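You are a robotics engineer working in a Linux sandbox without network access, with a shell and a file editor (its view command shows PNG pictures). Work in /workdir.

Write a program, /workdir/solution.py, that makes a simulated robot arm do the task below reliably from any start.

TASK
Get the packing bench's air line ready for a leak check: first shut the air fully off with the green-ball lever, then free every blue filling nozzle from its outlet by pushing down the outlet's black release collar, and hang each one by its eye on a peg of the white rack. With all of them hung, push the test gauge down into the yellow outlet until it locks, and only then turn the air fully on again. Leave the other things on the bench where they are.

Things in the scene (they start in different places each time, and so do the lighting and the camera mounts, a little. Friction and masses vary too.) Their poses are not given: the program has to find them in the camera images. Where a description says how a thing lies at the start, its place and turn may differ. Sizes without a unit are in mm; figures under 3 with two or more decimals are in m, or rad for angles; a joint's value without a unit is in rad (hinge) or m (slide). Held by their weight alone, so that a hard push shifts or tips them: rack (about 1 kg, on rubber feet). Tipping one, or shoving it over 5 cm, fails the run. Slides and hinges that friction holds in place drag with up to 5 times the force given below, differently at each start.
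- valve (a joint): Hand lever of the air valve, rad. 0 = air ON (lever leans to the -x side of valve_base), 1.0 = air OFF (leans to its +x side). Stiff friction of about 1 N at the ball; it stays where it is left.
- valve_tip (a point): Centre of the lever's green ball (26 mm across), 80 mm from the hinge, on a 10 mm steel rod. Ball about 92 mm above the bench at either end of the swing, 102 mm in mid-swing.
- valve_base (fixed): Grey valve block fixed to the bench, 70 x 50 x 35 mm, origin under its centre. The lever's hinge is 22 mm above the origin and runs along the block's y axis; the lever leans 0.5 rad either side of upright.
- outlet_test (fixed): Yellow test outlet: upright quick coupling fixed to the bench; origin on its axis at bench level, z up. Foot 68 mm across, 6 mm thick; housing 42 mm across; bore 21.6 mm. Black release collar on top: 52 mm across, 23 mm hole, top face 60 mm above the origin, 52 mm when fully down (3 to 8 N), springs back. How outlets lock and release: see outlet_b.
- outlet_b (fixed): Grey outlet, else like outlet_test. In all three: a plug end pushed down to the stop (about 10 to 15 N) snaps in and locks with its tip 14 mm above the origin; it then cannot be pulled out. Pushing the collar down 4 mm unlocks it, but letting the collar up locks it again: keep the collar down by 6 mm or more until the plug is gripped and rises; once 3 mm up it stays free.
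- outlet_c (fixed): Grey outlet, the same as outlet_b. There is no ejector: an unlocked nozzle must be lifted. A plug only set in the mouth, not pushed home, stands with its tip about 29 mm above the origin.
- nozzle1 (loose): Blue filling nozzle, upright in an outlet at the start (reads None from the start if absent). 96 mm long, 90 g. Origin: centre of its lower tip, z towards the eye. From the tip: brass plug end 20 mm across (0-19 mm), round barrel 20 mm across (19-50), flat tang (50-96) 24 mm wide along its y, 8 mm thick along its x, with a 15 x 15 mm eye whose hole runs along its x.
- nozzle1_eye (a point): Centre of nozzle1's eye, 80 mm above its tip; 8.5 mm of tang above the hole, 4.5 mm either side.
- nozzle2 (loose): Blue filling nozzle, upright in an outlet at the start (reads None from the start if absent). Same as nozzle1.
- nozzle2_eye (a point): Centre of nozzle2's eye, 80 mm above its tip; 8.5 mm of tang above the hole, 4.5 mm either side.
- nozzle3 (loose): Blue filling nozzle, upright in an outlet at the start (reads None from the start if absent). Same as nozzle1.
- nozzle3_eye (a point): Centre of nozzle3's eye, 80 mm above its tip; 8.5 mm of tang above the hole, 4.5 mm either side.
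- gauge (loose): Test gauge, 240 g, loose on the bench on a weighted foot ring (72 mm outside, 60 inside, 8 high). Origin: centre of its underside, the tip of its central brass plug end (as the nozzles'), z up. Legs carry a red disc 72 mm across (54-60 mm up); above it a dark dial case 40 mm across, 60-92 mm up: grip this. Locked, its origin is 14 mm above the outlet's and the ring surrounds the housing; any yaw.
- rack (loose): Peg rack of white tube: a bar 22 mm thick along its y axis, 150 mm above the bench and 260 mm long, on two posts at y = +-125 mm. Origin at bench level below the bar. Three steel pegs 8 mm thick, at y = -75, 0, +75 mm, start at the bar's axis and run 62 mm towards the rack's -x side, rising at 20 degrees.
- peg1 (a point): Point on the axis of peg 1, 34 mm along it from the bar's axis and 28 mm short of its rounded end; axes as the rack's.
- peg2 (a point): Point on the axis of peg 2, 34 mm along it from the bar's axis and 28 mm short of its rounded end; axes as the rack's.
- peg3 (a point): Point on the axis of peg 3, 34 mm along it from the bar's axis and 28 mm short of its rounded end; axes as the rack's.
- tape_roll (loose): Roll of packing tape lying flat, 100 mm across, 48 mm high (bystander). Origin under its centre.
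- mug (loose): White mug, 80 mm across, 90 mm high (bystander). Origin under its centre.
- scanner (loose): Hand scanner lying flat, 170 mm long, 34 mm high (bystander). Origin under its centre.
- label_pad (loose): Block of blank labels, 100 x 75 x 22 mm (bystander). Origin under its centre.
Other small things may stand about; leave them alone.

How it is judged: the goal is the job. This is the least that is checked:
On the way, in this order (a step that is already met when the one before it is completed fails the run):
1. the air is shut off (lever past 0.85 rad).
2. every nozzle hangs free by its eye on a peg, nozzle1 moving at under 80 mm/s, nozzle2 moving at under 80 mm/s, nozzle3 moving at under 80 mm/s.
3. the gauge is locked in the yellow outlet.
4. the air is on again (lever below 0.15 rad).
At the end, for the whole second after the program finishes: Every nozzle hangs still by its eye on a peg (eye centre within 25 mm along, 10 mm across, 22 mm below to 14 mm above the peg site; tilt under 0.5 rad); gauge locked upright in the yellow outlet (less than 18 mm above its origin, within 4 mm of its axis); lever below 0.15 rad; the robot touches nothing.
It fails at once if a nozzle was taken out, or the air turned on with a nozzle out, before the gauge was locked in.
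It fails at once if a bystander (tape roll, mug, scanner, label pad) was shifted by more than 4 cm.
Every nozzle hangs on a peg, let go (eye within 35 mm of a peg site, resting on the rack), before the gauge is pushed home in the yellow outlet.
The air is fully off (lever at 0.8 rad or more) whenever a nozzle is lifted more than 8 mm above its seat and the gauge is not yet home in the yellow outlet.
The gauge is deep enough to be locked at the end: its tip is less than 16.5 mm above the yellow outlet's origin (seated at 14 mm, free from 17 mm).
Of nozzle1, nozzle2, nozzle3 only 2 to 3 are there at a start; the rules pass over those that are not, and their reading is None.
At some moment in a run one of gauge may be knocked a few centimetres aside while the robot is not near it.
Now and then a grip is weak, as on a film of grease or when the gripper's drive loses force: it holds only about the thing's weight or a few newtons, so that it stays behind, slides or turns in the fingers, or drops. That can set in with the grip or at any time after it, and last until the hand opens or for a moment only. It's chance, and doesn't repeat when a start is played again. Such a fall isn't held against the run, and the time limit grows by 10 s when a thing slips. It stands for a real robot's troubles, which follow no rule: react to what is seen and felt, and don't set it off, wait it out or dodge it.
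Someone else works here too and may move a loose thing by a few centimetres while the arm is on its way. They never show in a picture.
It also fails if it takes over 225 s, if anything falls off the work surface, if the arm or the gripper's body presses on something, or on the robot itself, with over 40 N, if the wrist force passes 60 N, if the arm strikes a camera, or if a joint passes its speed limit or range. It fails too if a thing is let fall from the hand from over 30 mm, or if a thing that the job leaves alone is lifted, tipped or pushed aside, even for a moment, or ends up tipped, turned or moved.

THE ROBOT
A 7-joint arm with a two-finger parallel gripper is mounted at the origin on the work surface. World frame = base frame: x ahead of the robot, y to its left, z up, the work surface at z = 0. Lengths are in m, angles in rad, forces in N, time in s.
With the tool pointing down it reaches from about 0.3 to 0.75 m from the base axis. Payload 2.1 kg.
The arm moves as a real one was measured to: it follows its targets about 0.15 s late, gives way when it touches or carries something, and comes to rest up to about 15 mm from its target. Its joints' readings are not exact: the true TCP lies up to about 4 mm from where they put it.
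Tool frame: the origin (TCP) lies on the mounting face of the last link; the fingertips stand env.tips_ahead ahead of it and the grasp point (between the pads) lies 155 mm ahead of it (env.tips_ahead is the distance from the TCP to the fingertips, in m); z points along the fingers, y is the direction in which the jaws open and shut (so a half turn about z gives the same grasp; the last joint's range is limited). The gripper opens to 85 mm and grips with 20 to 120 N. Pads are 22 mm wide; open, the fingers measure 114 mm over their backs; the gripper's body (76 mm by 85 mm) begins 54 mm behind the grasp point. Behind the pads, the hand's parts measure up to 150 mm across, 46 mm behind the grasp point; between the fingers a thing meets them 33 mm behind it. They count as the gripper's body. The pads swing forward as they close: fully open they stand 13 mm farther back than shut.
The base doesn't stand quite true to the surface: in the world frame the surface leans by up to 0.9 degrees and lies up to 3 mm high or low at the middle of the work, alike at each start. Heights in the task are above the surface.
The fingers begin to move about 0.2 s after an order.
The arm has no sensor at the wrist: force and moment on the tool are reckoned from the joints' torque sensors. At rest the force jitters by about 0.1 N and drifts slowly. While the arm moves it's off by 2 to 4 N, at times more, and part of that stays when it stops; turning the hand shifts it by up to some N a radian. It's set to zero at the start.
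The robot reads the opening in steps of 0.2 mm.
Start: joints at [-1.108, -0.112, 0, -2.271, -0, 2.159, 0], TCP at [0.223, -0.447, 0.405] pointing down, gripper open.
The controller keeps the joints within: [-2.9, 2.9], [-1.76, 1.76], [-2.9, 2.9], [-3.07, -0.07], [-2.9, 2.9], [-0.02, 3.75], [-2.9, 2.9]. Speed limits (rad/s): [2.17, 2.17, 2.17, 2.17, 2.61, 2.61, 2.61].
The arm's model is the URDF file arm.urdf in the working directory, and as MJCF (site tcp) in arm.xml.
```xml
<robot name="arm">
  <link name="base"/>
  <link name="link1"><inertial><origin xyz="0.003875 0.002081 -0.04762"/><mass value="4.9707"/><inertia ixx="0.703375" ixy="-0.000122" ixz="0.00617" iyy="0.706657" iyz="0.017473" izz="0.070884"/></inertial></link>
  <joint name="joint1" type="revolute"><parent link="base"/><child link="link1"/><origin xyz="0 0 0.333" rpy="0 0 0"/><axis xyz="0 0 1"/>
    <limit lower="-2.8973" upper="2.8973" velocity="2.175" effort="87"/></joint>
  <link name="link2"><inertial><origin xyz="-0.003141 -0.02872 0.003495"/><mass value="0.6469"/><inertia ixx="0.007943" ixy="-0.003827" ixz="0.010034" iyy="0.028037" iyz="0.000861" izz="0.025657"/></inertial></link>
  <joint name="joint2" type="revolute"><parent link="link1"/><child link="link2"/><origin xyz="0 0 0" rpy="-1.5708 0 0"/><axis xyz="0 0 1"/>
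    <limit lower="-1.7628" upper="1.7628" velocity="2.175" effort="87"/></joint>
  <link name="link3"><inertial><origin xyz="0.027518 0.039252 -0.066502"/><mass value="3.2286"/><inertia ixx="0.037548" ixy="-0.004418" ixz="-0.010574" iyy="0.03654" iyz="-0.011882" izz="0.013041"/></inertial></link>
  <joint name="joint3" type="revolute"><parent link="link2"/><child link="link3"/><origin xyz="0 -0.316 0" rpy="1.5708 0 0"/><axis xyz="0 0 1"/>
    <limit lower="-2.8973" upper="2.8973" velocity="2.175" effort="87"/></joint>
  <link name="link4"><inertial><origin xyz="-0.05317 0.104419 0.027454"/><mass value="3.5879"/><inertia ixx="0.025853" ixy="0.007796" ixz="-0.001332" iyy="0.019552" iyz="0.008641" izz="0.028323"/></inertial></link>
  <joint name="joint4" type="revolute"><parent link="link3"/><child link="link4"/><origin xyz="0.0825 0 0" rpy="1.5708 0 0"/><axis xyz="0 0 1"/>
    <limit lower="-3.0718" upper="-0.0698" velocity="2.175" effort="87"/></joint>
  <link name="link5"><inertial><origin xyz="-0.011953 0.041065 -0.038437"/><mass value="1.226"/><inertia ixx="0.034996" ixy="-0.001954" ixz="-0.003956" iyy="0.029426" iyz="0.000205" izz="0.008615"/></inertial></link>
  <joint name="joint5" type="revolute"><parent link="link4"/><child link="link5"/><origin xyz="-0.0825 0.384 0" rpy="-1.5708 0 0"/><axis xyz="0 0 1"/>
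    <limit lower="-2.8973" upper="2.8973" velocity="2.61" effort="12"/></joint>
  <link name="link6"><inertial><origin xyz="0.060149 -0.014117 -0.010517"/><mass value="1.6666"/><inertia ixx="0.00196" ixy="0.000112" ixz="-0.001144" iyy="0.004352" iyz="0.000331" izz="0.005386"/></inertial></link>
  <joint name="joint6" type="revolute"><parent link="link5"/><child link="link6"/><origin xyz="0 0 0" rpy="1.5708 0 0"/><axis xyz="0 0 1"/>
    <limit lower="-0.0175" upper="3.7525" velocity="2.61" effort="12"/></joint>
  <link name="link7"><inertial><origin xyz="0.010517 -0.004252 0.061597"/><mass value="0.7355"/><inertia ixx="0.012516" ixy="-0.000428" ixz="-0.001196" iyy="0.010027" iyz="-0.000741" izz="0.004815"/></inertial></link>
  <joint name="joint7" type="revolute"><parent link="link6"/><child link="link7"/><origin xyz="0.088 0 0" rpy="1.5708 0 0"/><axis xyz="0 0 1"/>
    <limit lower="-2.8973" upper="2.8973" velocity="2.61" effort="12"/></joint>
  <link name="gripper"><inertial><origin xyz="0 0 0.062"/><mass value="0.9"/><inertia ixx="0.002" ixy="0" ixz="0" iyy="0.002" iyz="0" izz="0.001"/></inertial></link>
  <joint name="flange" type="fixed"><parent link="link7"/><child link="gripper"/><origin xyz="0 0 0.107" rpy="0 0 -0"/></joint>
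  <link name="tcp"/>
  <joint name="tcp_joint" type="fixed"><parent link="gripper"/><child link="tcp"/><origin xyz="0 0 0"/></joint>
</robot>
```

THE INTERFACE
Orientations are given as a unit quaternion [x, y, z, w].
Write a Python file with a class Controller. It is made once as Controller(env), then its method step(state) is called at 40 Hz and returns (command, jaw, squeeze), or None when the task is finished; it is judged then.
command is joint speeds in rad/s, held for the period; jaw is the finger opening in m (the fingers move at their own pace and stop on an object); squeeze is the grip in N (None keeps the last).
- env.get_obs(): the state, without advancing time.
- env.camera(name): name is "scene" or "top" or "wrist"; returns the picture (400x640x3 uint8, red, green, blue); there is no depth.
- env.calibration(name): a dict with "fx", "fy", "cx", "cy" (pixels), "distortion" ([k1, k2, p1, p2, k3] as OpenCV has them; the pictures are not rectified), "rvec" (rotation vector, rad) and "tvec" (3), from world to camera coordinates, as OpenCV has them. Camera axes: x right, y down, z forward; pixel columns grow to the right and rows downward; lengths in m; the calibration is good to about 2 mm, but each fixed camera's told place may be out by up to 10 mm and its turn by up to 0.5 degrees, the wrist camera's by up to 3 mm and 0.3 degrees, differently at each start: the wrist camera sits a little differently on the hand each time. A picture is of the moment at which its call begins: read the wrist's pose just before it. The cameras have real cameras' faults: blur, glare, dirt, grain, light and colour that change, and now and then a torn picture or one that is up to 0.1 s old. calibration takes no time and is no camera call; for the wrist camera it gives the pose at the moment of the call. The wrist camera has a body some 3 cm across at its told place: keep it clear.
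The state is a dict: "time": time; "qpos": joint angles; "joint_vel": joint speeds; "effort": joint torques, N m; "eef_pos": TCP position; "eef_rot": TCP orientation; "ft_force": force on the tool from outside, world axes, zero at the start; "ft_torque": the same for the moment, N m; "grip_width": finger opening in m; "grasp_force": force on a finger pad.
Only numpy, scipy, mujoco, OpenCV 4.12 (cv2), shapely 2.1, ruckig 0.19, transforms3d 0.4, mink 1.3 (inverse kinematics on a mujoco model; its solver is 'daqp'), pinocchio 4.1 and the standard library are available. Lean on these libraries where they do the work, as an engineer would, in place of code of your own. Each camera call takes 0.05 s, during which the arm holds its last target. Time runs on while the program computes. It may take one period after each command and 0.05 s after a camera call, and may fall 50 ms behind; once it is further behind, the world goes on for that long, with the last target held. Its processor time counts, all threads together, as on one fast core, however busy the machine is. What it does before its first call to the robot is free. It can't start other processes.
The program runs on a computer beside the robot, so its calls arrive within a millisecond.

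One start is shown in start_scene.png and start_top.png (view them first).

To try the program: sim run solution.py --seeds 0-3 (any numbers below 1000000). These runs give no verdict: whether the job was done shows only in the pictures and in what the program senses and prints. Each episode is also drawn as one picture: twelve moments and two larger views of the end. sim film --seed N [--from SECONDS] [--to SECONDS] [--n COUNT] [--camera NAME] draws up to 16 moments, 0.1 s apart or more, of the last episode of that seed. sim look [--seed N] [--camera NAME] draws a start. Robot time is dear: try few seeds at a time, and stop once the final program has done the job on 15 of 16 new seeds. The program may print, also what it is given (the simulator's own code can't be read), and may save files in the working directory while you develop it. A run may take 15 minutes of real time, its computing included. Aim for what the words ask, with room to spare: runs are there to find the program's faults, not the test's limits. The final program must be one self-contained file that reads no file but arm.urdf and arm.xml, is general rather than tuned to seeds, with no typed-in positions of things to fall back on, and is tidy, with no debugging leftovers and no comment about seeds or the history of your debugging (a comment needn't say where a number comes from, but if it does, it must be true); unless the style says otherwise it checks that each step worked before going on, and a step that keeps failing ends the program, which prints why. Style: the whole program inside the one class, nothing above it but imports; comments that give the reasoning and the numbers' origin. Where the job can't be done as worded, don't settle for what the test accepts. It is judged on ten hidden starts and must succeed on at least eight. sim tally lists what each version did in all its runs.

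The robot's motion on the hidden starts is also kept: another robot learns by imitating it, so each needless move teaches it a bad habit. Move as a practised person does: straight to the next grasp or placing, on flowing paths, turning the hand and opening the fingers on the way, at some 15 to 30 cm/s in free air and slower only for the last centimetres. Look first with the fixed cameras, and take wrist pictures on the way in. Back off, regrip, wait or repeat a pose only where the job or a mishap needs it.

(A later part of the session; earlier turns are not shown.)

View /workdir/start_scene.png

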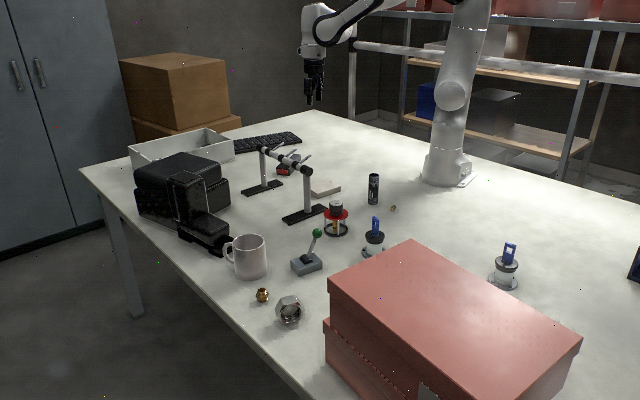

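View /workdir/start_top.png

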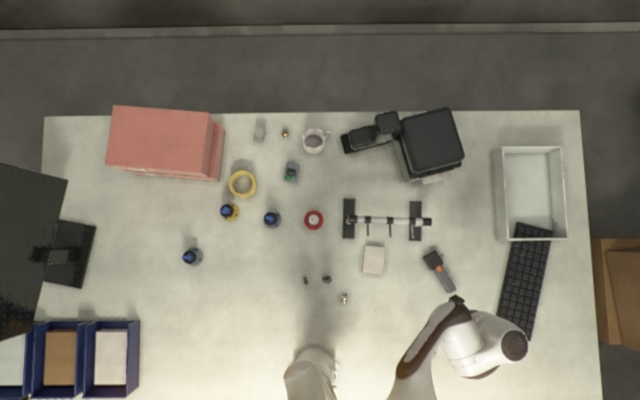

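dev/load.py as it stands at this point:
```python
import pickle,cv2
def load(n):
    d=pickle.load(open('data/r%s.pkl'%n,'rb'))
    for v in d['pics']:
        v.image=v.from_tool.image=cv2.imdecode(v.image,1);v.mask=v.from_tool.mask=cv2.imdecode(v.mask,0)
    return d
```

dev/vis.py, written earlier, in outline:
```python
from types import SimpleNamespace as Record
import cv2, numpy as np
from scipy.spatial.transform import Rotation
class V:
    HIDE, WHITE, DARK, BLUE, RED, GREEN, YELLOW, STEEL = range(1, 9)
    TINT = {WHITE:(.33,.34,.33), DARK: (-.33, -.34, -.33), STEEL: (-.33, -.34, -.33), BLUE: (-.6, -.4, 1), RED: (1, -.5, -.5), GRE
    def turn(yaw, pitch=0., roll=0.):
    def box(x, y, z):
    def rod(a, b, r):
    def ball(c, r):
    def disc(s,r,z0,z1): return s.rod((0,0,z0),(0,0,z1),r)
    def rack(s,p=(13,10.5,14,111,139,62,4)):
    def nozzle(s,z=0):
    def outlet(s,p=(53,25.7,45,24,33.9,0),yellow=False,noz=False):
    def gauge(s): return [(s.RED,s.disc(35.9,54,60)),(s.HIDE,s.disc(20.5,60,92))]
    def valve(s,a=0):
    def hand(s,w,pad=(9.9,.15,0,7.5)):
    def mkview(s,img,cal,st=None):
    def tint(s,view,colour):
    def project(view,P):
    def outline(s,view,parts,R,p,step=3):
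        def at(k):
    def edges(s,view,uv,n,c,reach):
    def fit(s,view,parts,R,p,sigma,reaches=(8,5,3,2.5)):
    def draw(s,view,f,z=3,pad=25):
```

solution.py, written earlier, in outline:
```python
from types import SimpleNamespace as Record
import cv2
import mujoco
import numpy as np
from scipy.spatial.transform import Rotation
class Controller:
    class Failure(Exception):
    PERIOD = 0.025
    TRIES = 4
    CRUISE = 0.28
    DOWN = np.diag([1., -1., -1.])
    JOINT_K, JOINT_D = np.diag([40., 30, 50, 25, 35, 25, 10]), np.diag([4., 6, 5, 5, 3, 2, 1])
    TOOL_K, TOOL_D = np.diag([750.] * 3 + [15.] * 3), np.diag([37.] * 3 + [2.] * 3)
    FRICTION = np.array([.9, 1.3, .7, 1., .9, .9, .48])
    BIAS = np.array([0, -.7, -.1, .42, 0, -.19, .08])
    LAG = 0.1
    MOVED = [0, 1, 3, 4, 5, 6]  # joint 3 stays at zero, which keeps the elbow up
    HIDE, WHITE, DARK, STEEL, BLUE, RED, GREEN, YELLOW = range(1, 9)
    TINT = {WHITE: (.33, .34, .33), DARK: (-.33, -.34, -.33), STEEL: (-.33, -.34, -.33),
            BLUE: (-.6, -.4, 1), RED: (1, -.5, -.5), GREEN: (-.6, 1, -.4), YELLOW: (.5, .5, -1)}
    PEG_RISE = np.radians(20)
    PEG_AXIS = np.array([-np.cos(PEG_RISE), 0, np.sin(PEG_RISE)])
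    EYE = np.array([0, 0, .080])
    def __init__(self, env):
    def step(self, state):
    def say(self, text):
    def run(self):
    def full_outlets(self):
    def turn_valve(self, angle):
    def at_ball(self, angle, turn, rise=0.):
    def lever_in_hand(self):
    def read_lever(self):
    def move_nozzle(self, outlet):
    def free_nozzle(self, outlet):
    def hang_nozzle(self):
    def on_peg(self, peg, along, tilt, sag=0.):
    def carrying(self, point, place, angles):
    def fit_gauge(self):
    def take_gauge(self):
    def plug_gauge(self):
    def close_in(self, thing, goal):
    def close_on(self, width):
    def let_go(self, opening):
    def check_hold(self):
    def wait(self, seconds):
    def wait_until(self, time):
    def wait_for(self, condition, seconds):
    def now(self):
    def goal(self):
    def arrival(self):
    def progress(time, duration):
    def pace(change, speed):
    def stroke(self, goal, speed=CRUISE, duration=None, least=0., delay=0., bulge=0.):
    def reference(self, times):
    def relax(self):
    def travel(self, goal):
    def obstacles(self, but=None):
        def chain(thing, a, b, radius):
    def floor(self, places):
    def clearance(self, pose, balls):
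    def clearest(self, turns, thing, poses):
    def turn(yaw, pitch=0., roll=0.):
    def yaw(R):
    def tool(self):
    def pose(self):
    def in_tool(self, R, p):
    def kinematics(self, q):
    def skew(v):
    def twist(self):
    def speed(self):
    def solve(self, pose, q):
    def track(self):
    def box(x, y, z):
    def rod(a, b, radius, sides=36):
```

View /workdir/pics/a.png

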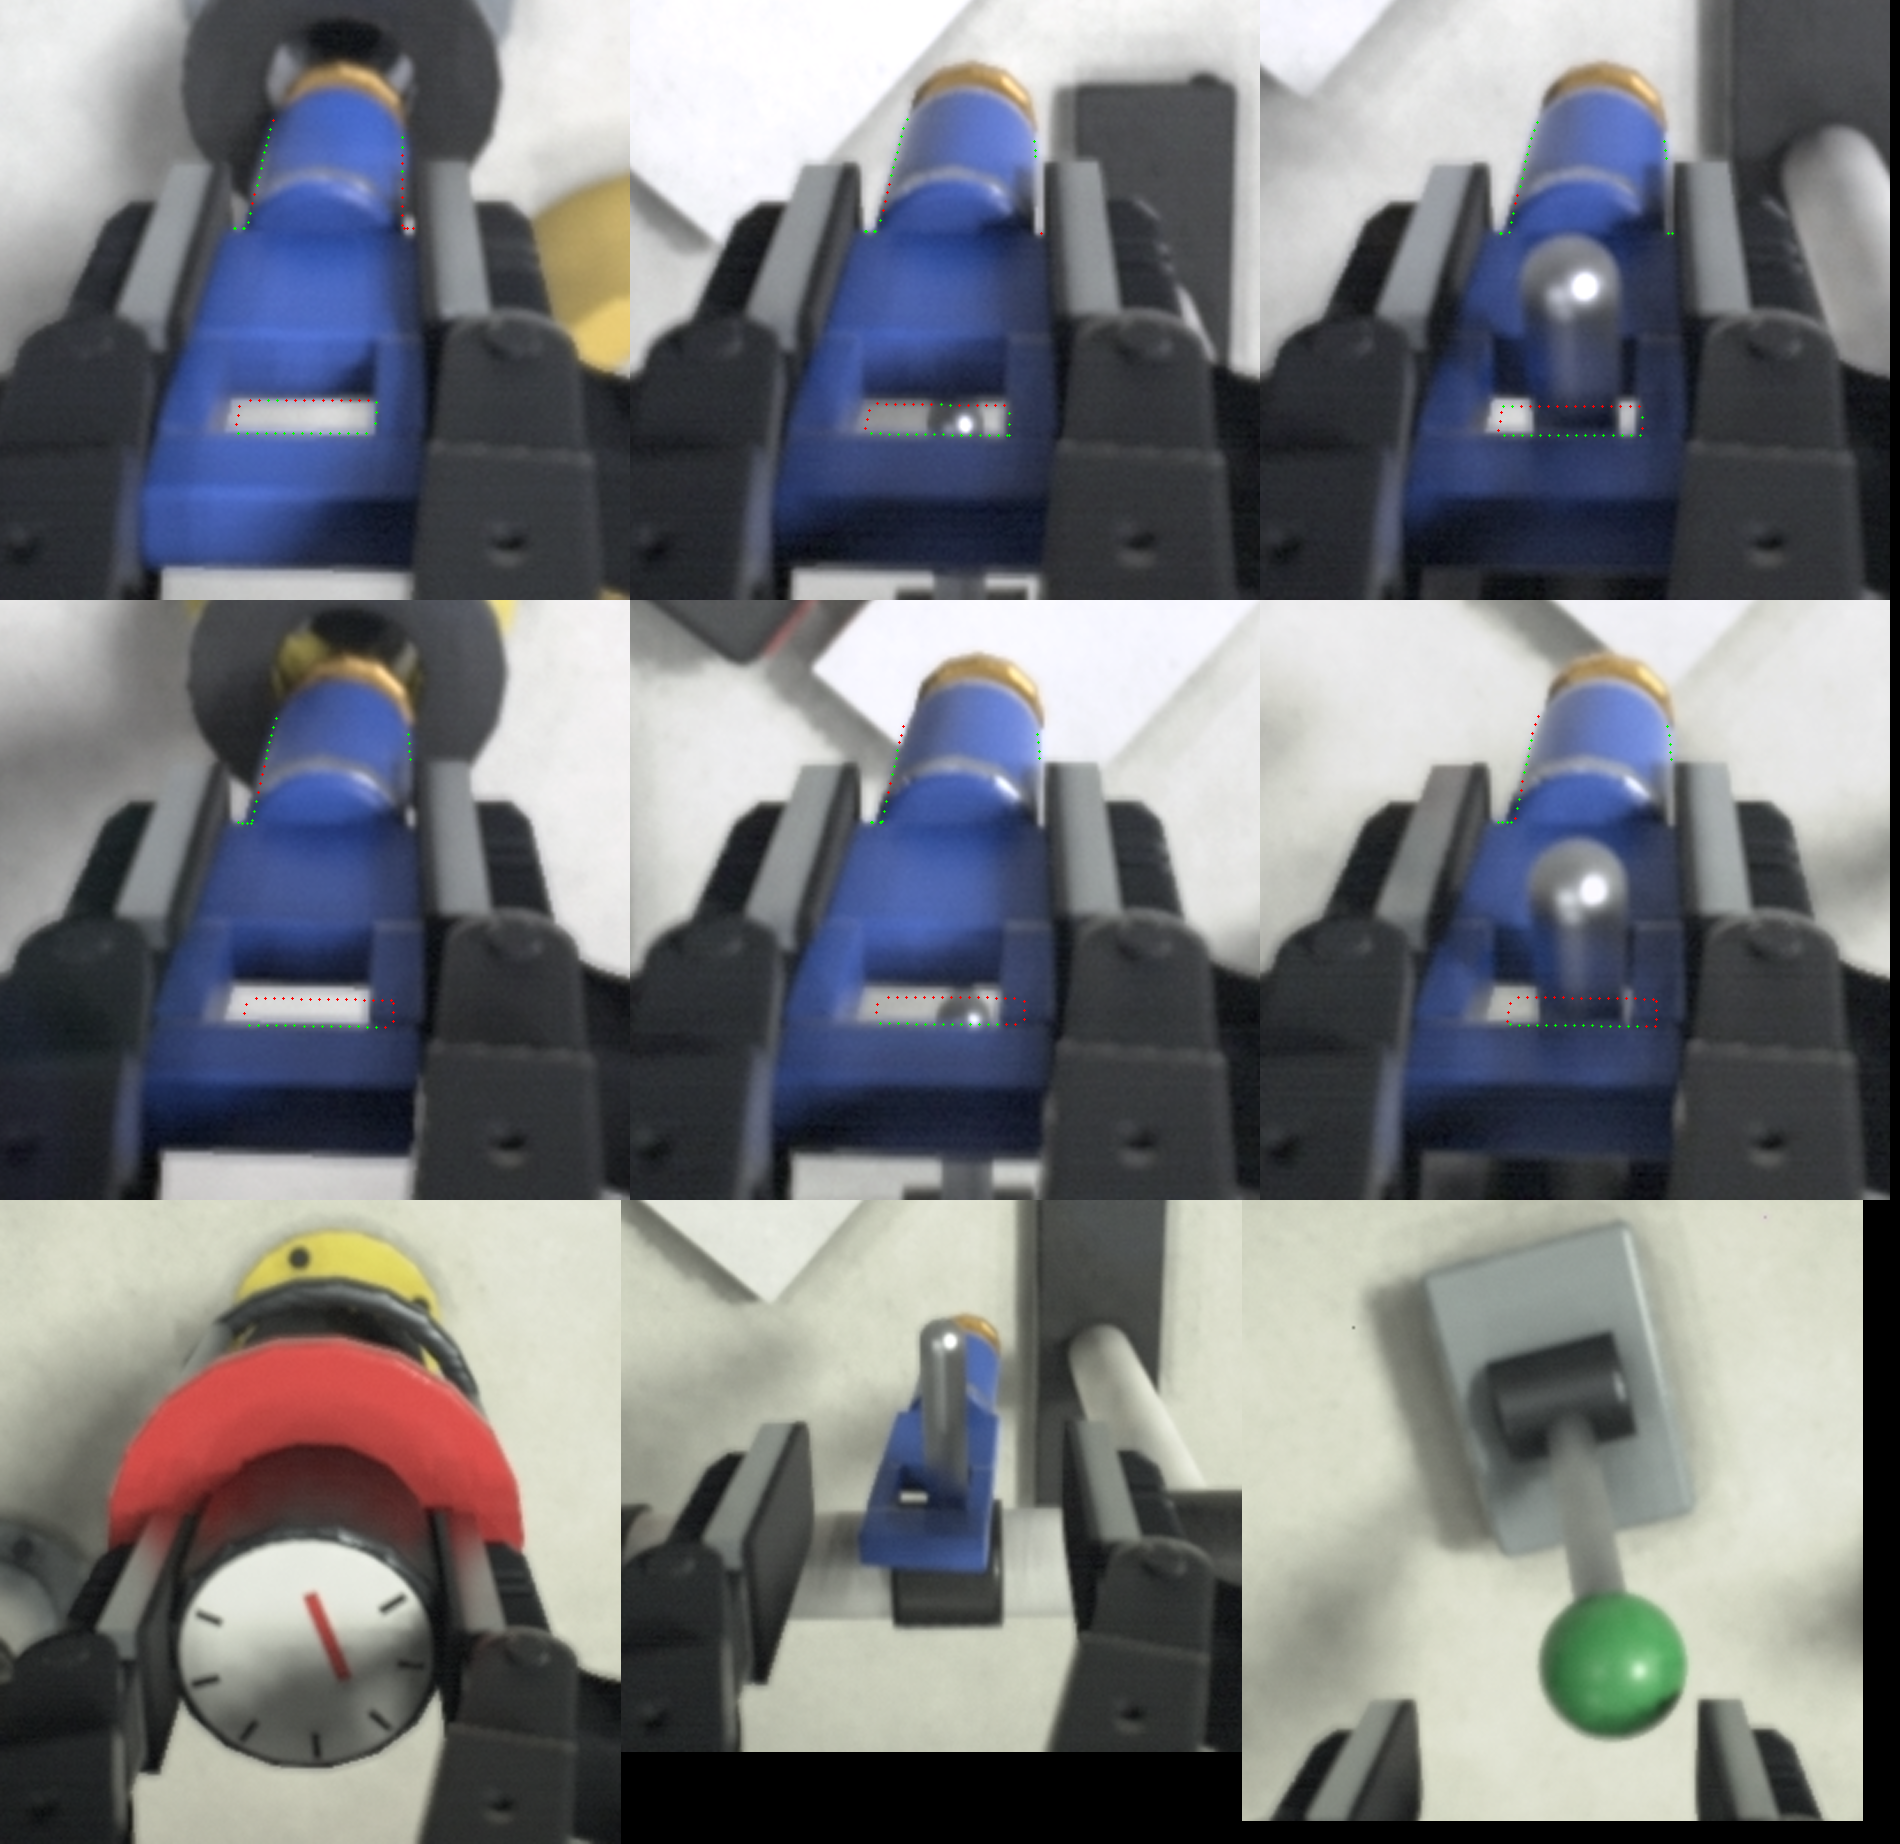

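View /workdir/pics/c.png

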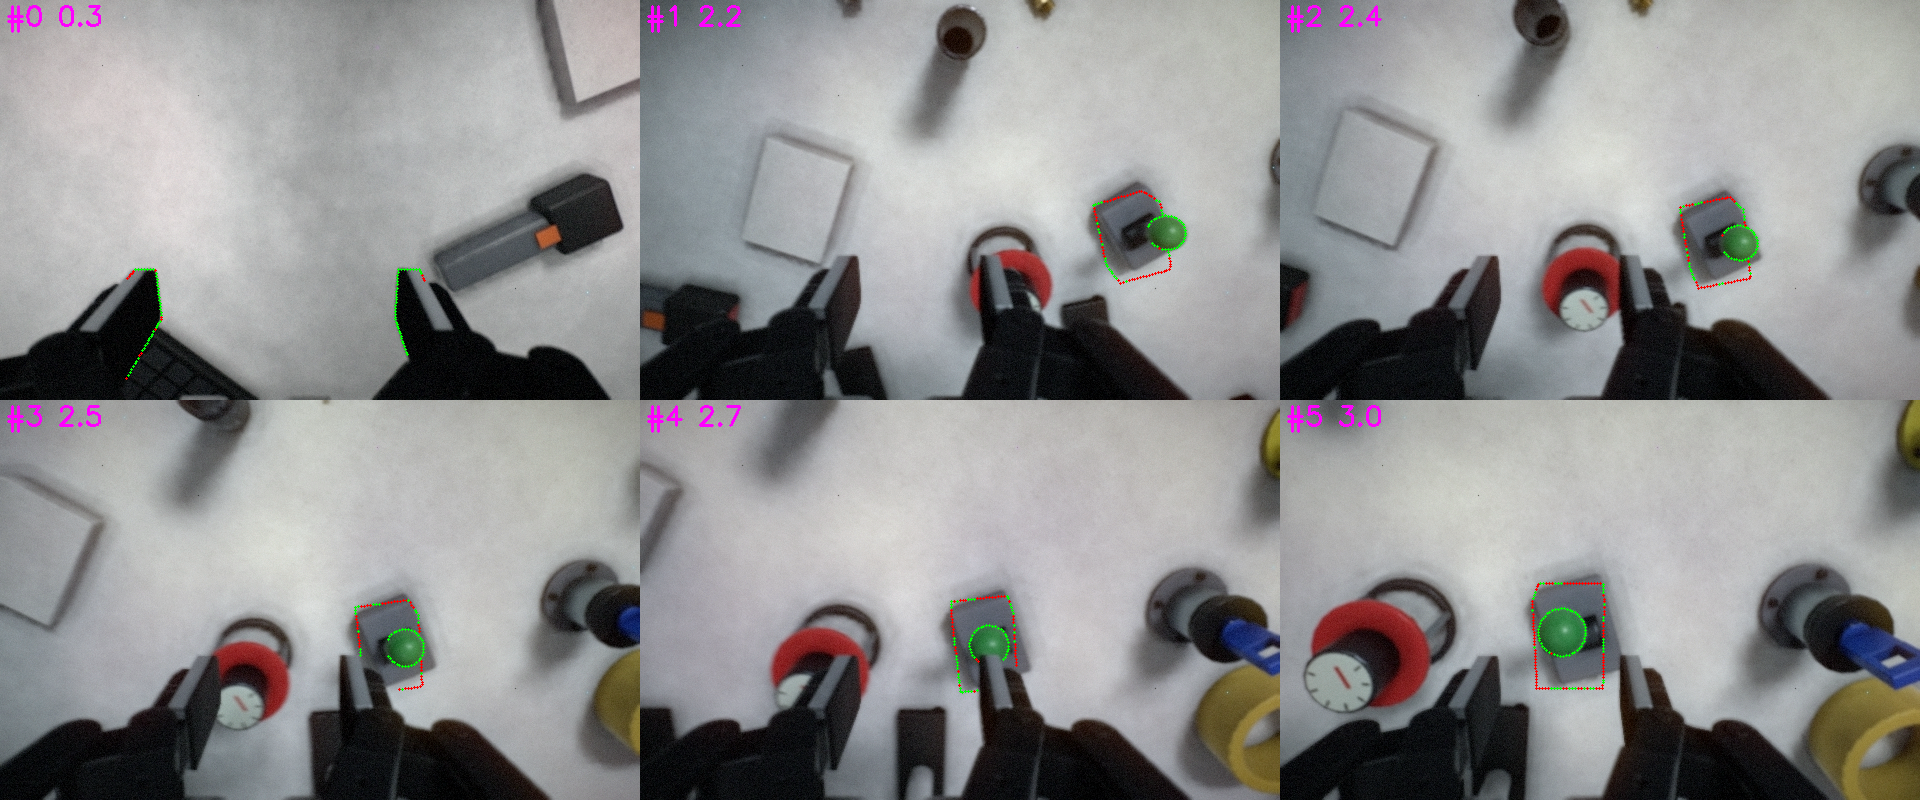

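```bash
cd /workdir; cat > dev/off.py <<'E'
import sys;sys.path[:0]=['dev','.']
from load import *;from vis import sheet;import numpy as np
from solution import *
np.set_printoptions(precision=1,suppress=True,linewidth=220)
c=Controller(Record(tips_ahead=.1734))
def drain(g):
    try:
        while 1:next(g)
    except StopIteration as e:return e.value
def draw(v,f,z=3,pad=25,gain=200):
    im=cv2.resize(np.clip(v.image*(gain/v.bench),0,255).astype('u1'),None,fx=z,fy=z,interpolation=cv2.INTER_CUBIC)
    for u,h in zip(f.pixels,f.hit):cv2.circle(im,tuple(np.rint((u+.5)*z-.5).astype(int)),1,(0,255,0) if h>.4 else (255,0,0),-1)
    lo=((f.pixels.min(0)-pad)*z).astype(int).clip(0);hi=((f.pixels.max(0)+pad)*z).astype(int)
    return im[lo[1]:hi[1],lo[0]:hi[0]]
eul=lambda R:np.degrees(Rotation.from_matrix(R).as_euler('ZYX'))
E
cat > dev/t1.py <<'E'
from off import *
d=load(0);L=[]
for l in d['log'][::2]:
    if 8.5<l['t']<9.3 or 21.1<l['t']<21.8:print('%.2f'%l['t'],np.round(l['pose'][2]*1e3,1),np.round(l['st']['ft_force'][2],1),round(l['st']['grasp_force'],1),end=' | ')
print()
disc=lambda r,a,b:c.rod((0,0,a),(0,0,b),r)
N=[(c.YELLOW,disc(9.9,3,19)),(c.BLUE,disc(9.9,19,50))]+c.NOZZLE[2:]
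for n in(12,13,15,17,24,26,28,29):
    v=d['pics'][n].from_tool;v.mask=v.mask*0
    f=drain(c.fit(v,N,c.DOWN,np.array([0,0,.2114]),(.004,.002,.004,.02,.04,.04),(10,8,5,3,2.5)));print(n,(f.p+f.R@c.EYE)*1e3,eul(f.R@c.DOWN),'%.2f'%f.good);L.append(draw(v,f))
sheet(L,'pics/a.png')
E
python3 dev/t1.py
```

View /workdir/pics/a.png

```text
8.53 88.5 -0.5 0.0 | 8.58 83.1 -0.8 0.0 | 8.63 78.3 -1.2 0.0 | 8.68 74.1 -0.9 0.0 | 8.73 70.4 -0.6 0.0 | 8.78 67.2 -0.5 0.0 | 8.83 64.1 -0.5 0.0 | 8.88 61.3 -0.6 0.0 | 8.93 58.9 2.3 1.7 | 8.98 57.5 3.6 2.1 | 9.03 56.8 4.2 2.3 | 9.08 56.3 4.8 2.4 | 9.13 55.4 5.5 2.7 | 9.18 54.1 6.6 3.1 | 9.23 52.3 8.6 4.3 | 9.28 52.2 13.2 5.6 | 21.13 72.7 -0.3 0.0 | 21.18 68.3 0.2 0.0 | 21.23 64.1 0.5 0.0 | 21.28 60.1 0.2 0.0 | 21.33 56.7 2.7 1.4 | 21.38 54.5 4.5 2.2 | 21.43 53.5 4.8 2.4 | 21.48 53.3 5.5 2.5 | 21.53 53.2 5.9 2.5 | 21.58 52.4 6.3 2.7 | 21.63 51.0 6.4 3.2 | 21.68 49.1 28.5 16.9 | 21.73 49.3 13.8 6.6 | 21.78 49.2 15.9 7.9 | 
12 [ -0.    0.8 135.3] [-0.5  0.1  1.7] 0.58
13 [  1.1   0.9 136.4] [ 1.8 -0.2  1.8] 0.49
15 [  1.5   0.9 137. ] [ 0.7 -0.7  2. ] 0.39
17 [  1.5   0.9 136.9] [ 0.2 -0.7  1.9] 0.45
24 [  0.    0.8 136.2] [-0.3 -1.   2.1] 0.45
26 [ -0.4   0.7 136.3] [0.1 0.1 2.3] 0.38
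28 [  0.5   0.9 137.3] [-0.1 -0.8  2.7] 0.43
29 [ -0.    0.8 136.6] [0.8 0.7 2.3] 0.42
```

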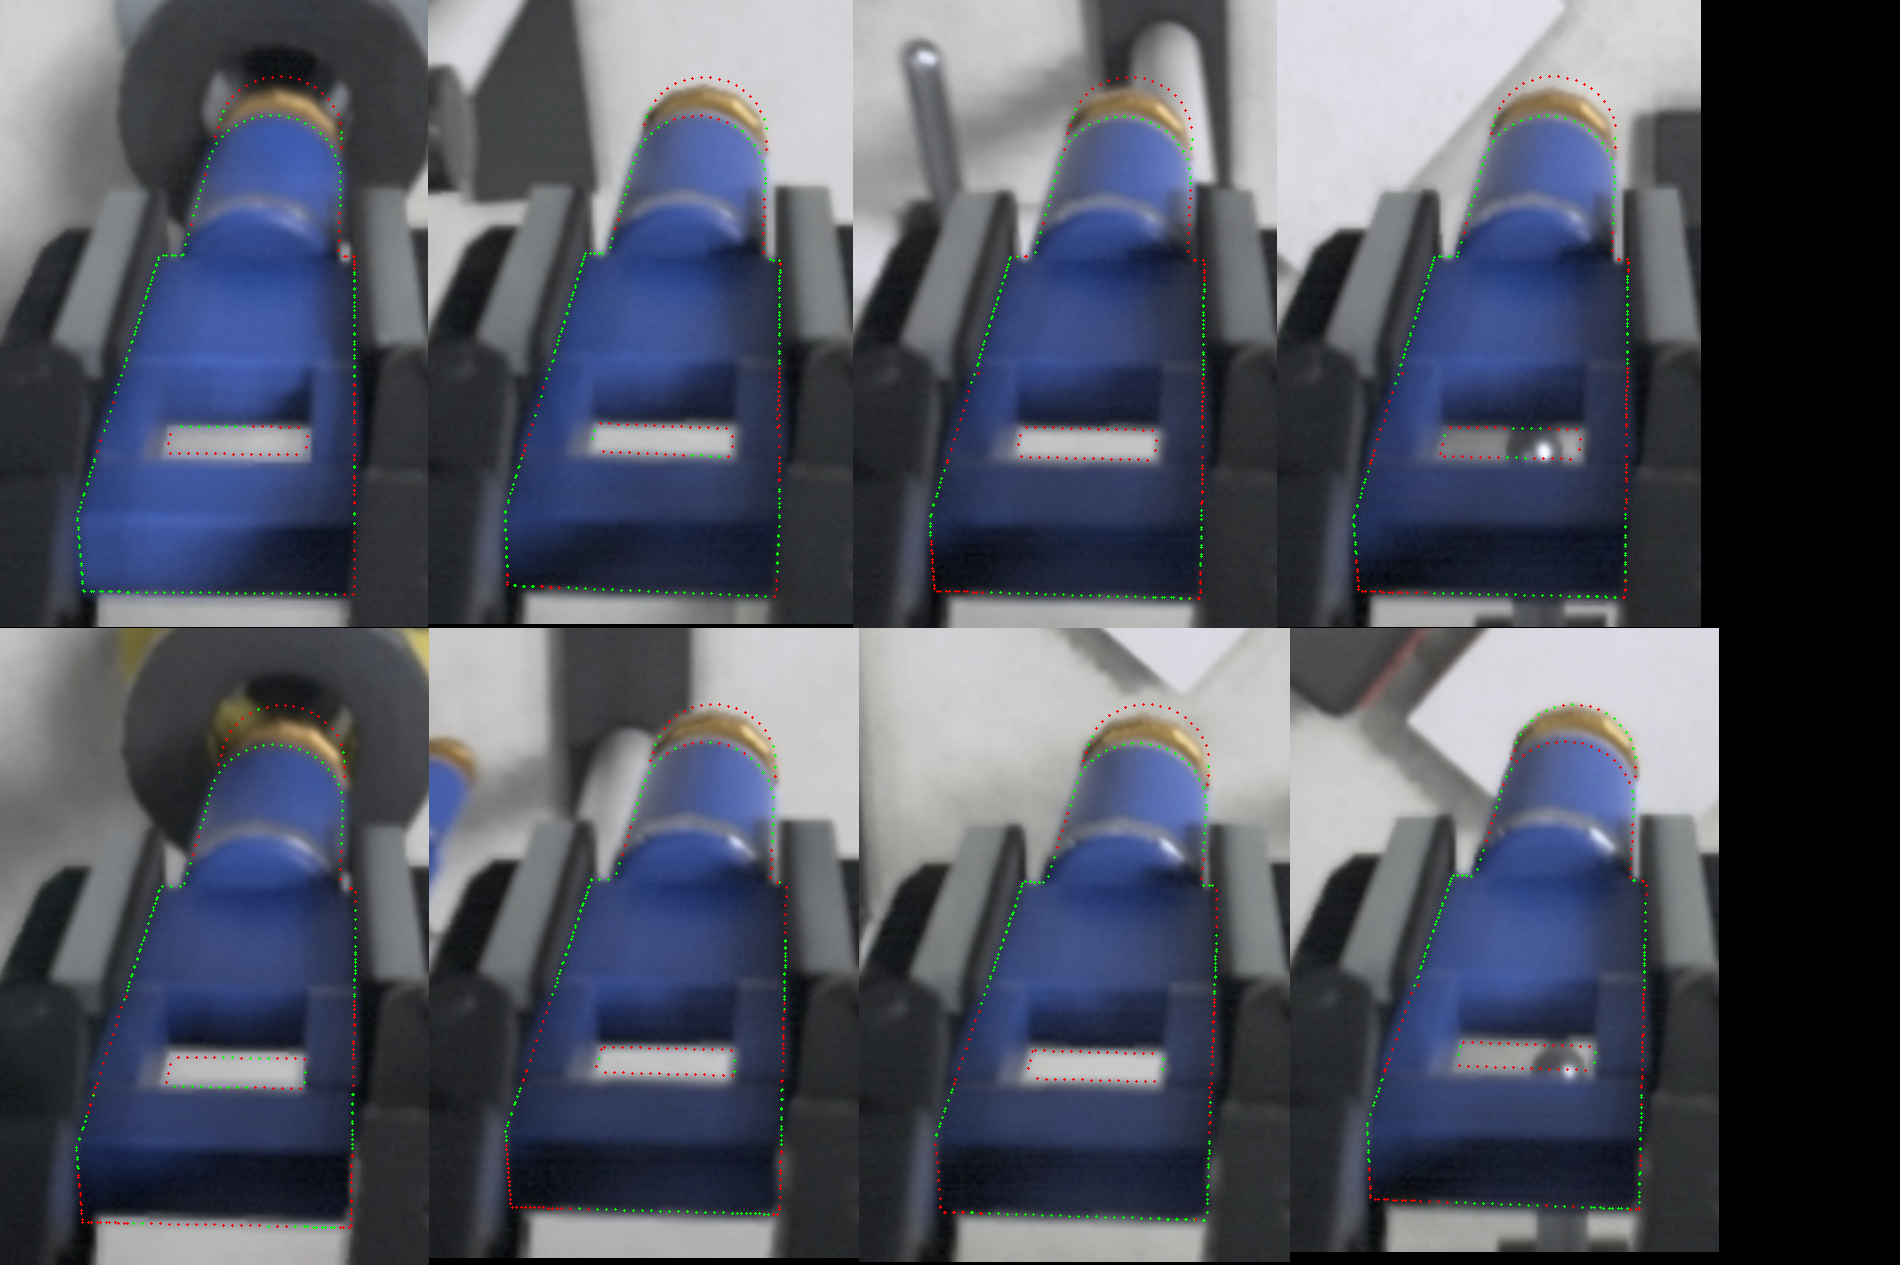

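```bash
cd /workdir; cat > dev/t2.py <<'E'
from off import *
d=load(0);L=[]
for n,k,y in((17,16,75),(18,16,75),(19,16,75),(29,28,0),(30,28,0),(31,28,0)):
    v=d['pics'][n];r=[l for l in d['looks'] if l.n==k][0].after
    im=cv2.resize(np.clip(v.image*(230/v.bench),0,255).astype('u1'),None,fx=4,fy=4,interpolation=cv2.INTER_CUBIC)
    e=np.array([0,y,150])+58*c.PEG_AXIS
    for P in(c.ball(e,4),c.rod((0,y,150),e,4)):cv2.polylines(im,[cv2.convexHull((c.project(v,P@r.R.T+r.p)*4+1.5).astype('i4'))],True,(255,0,0))
    if n in(19,31):
        v.mask[:]=0;N=[(c.BLUE,c.rod((0,0,19),(0,0,50),9.9))]+c.NOZZLE[2:]
        R,p,_=drain(c.search(v,N,[(r.R,r.p+r.R@((0,y/1e3,.15-.003-.08)+.036*c.PEG_AXIS))],30));f=drain(c.fit(v,N,R,p,(.004,.004,.004,.1,.1,.1)))
        print(r.R.T@(f.p+f.R@c.EYE-r.p)*1e3,eul(f.R))
        for u in f.pixels:cv2.circle(im,tuple((u*4+1.5).astype(int)),1,(0,255,0))
    L.append(im[900:,820:1450])
sheet(L,'pics/a.png')
E
python3 dev/t2.py; cp pics/a.png pics/c.png; python3 dev/rep.py 0 13 17.5 >/dev/null
```

View /workdir/pics/c.png

View /workdir/pics/b.png

```text
[-13.8  72.9 149.7] [-0.9  7.9  4.1]
[-13.4  -1.8 149.6] [-1.3  7.2  4. ]
```

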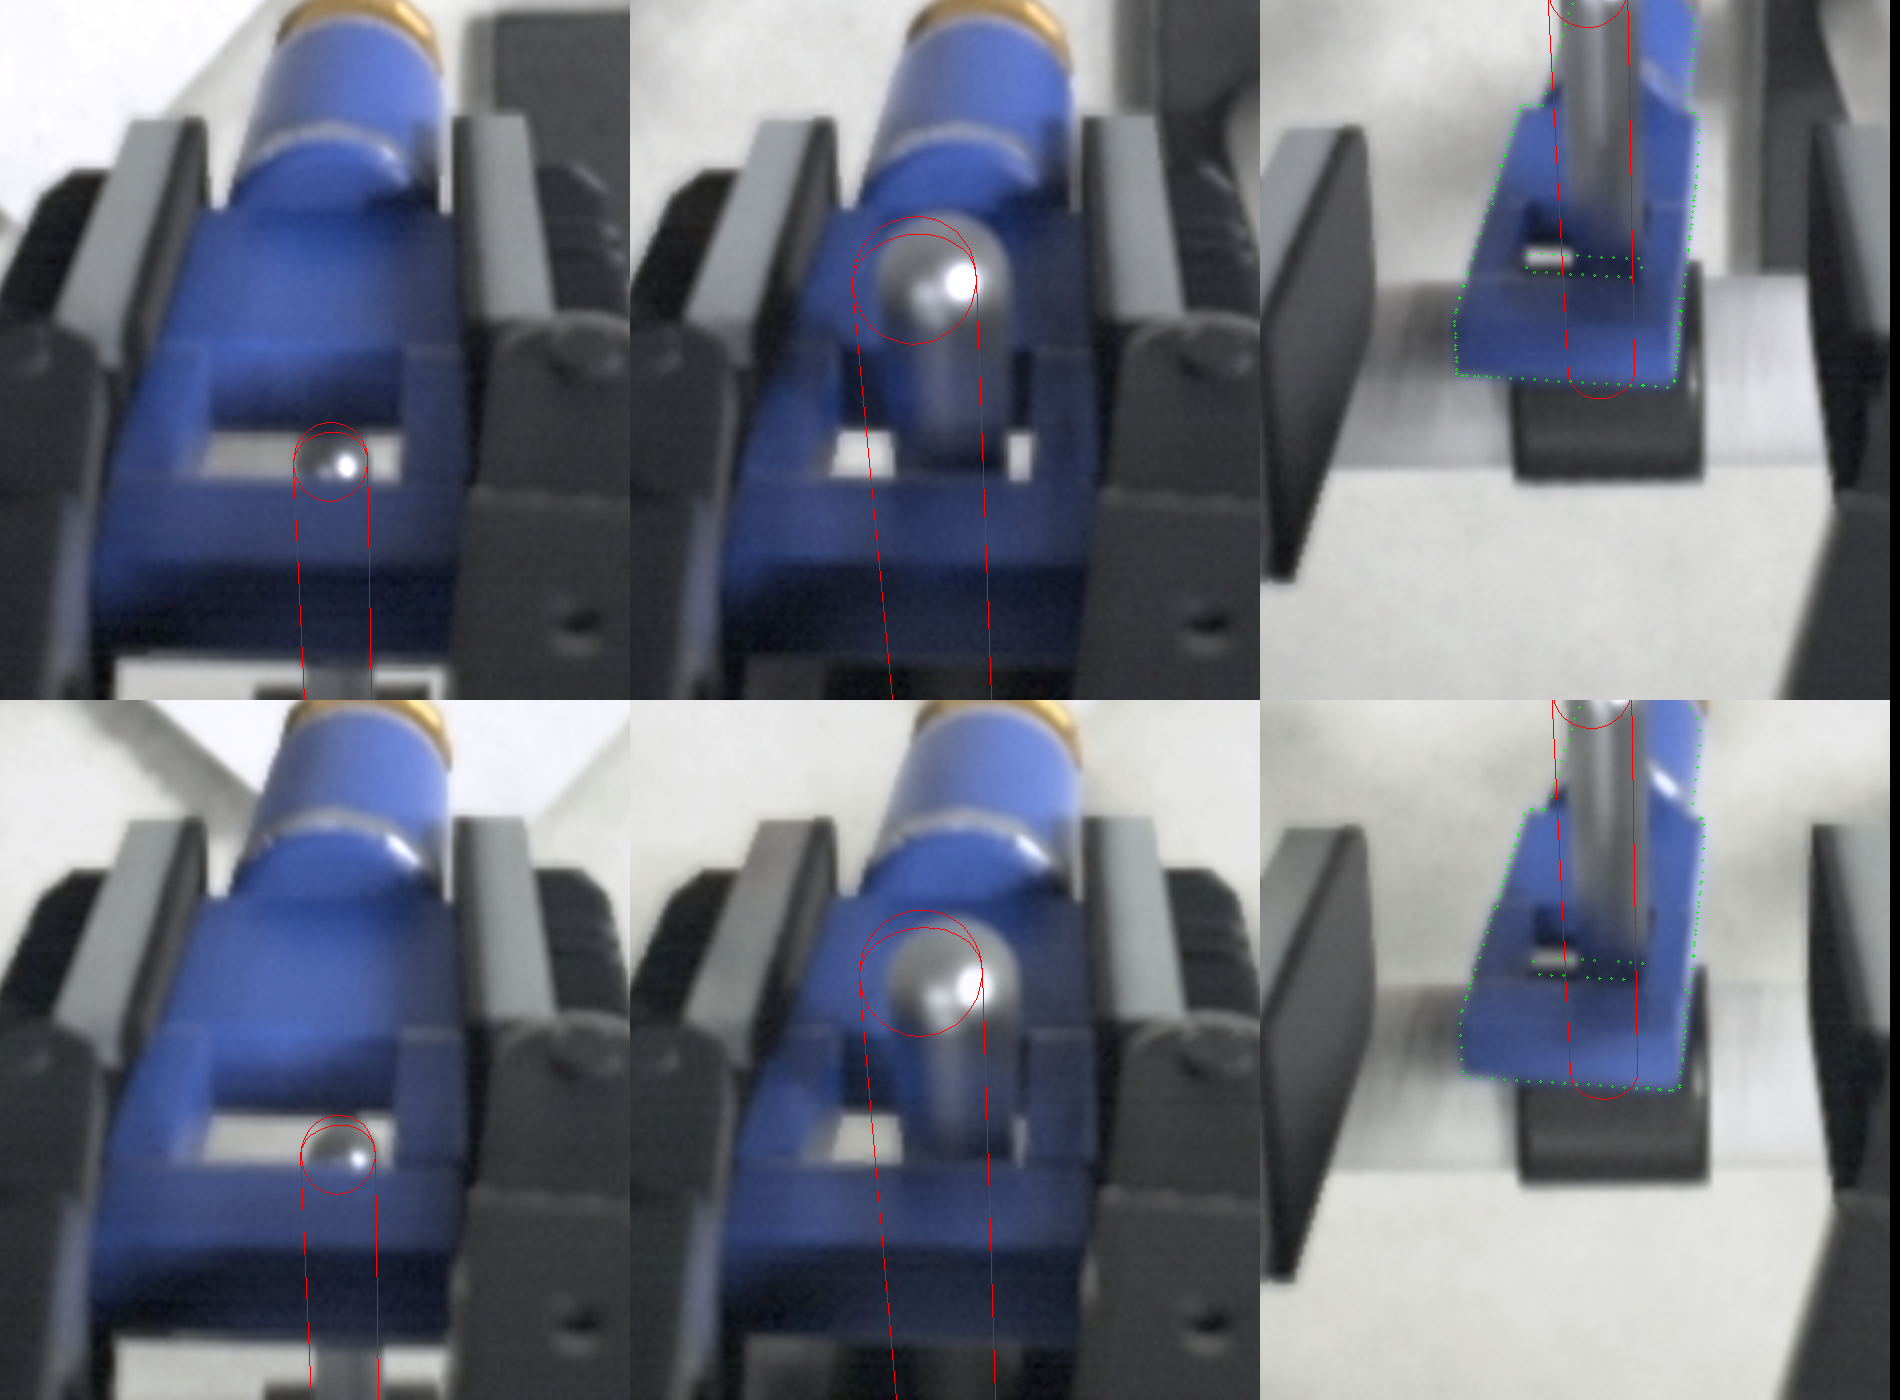

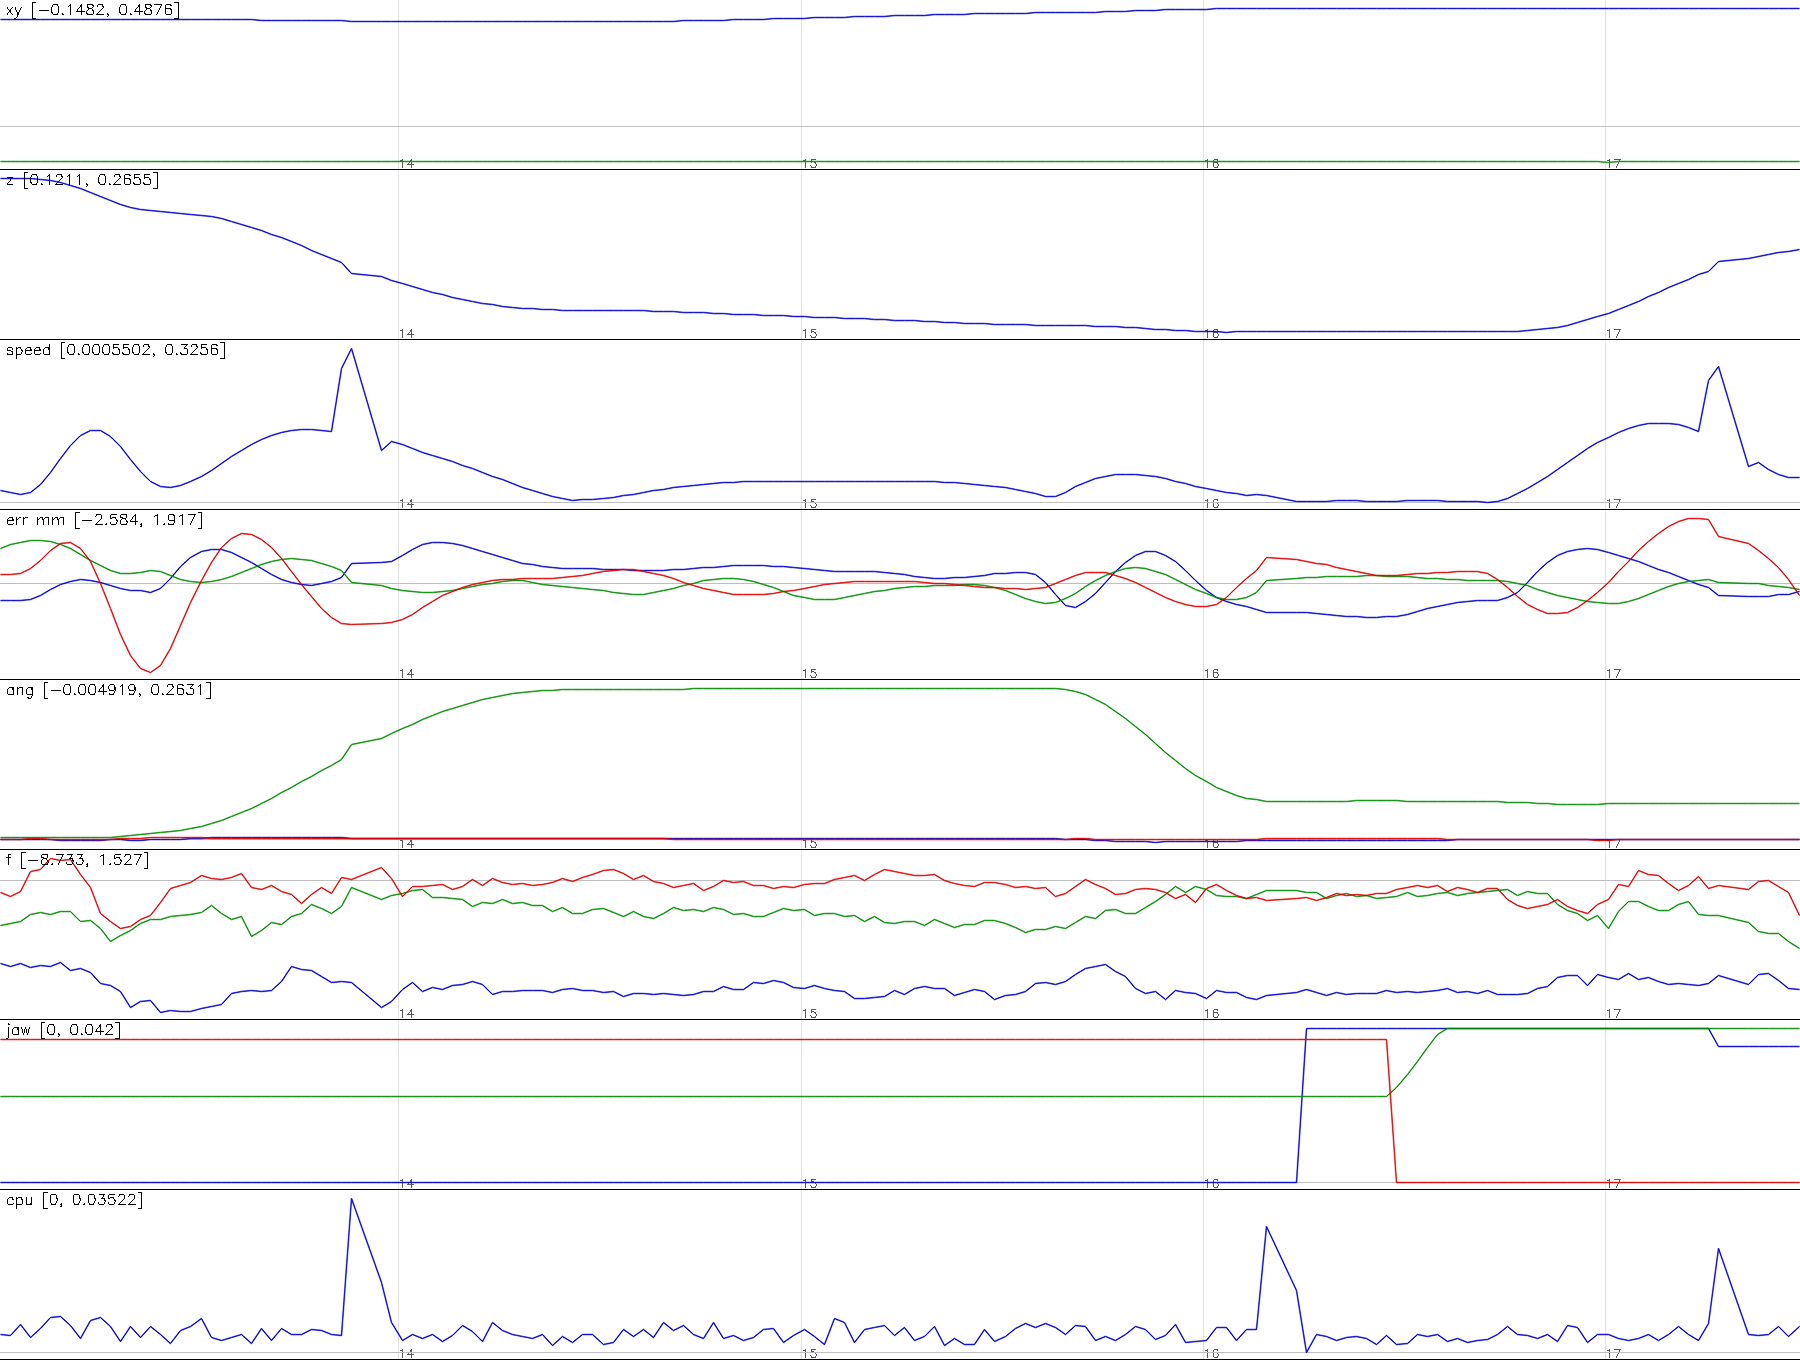

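```bash
cd /workdir; cat > dev/id2_tail.py <<'E'
    def run(s):
        yield from s.go([0.49,-0.215,0.25],0,2,.3); q0=s.qt.copy(); s.pic('r')
        for j in range(7):
            for g in (1,-1):
                A=(.06,.06,.06,.09,.12,.14,.12)[j]
                for i in range(1,29):
                    q=q0.copy(); q[j]+=g*A*np.sin(np.pi*i/28)**2; yield q
                for i in range(12): yield q0
                s.pic('j%d%+d'%(j+1,g))
E
python3 - <<'E'
s=open('dev/id1.py').read();a=s.index('    def run');b=s.index('    def step')
open('dev/id2.py','w').write((s[:a]+open('dev/id2_tail.py').read()+s[b:]).replace('id1.pkl','id2.pkl'))
E
sim run dev/id2.py --seeds 0 | head -2; cat > dev/t3.py <<'E'
from off import *
import pickle
log,pics=pickle.load(open('data/id2.pkl','rb'));R,p=np.eye(3),np.array([.5235,-.2265,.002]);prev=None
for tag,st,cal,im in pics:
    v=c.make_view(im,cal);c.state=st;Rt,pt=c.tool()
    for _,P in c.hand_shape():cv2.fillConvexPoly(v.mask,cv2.convexHull(c.project(v,P@Rt.T+pt).astype('i4')),1)
    f=drain(c.fit(v,c.RACK,R,p,[.01]*3+[.03]*3,(10,8,5,3,2.5,2.5)))
    Q=np.array([l[0]['qpos'] for l in log if l[0]['time']<=st['time']]);play=np.zeros(7)
    for dq in np.diff(Q,axis=0):play=np.clip(play+dq,-.002,.002)
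    print(tag,(f.p+f.R@[-.03,0,.16])*1e3,eul(f.R)*17.45,'%.2f'%f.good,play*500)
E
python3 dev/t3.py
```

```text
seed 0: ran (18.35 s)
  peaks (forces smoothed over 0.04 s; joint_speed as a share of its limit): {'wrist_N': 3.26, 'joint_speed': 0.3}
r [ 494.1 -221.7  163.1] [  0.6   1.1 -16.8] 0.98 [ 1.   1.  -0.4  1.  -0.  -1.  -1. ]
j1+1 [ 494.  -221.7  162.9] [ -0.1  -2.8 -17.3] 0.97 [-1.   1.   0.8  1.  -0.  -1.  -1. ]
j1-1 [ 494.1 -221.7  163.1] [  0.4   1.6 -16.4] 0.98 [ 1.   1.  -0.7  1.  -0.  -1.  -1. ]
j2+1 [ 493.9 -221.8  162.6] [  0.5 -13.3 -16.7] 0.98 [ 1.  -1.  -1.   0.6  0.  -1.  -1. ]
j2-1 [ 494.  -221.8  163.1] [  0.7   3.  -16.9] 0.98 [ 1.   1.  -1.   0.1 -0.  -1.  -1. ]
j3+1 [ 494.  -221.8  162.8] [  0.4  -4.6 -17.5] 0.97 [-0.1  1.  -0.3  1.  -0.  -1.  -1. ]
j3-1 [ 494.  -221.8  163. ] [  0.8  -1.4 -17.1] 0.97 [ 0.2  1.   0.3  1.   0.  -1.  -1. ]
j4+1 [ 494.  -221.8  163. ] [  0.6  -0.2 -16.9] 0.96 [-0.5  0.3  0.  -0.9 -0.  -1.  -1. ]
j4-1 [ 494.  -221.8  162.9] [  0.3  -3.  -17.1] 0.99 [-0.5 -0.5  0.   0.8  0.  -1.  -1. ]
j5+1 [ 493.9 -221.8  163. ] [  0.4  -0.4 -16.8] 0.98 [-0.8 -0.  -0.2  0.8 -1.  -1.  -1. ]
j5-1 [ 494.  -221.8  162.7] [  0.6  -9.3 -17.5] 0.97 [-1.  -0.  -0.4  0.8  1.  -1.  -1. ]
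j6+1 [ 494.  -221.7  162.6] [  0.8 -13.7 -17. ] 0.98 [-1.   0.1 -0.4 -1.   1.  -1.  -1. ]
j6-1 [ 493.9 -221.9  162.7] [  0.6  -8.9 -17.3] 0.97 [-1.   0.1 -0.4  1.   1.   1.  -1. ]
j7+1 [ 494.  -222.   162.9] [  0.5  -1.  -17.6] 0.98 [-1.   0.1 -0.4  1.   1.   1.  -1. ]
j7-1 [ 493.9 -221.9  162.6] [  0.6 -12.1 -18. ] 0.98 [-1.   0.1 -0.4  1.   1.   1.   1. ]
```

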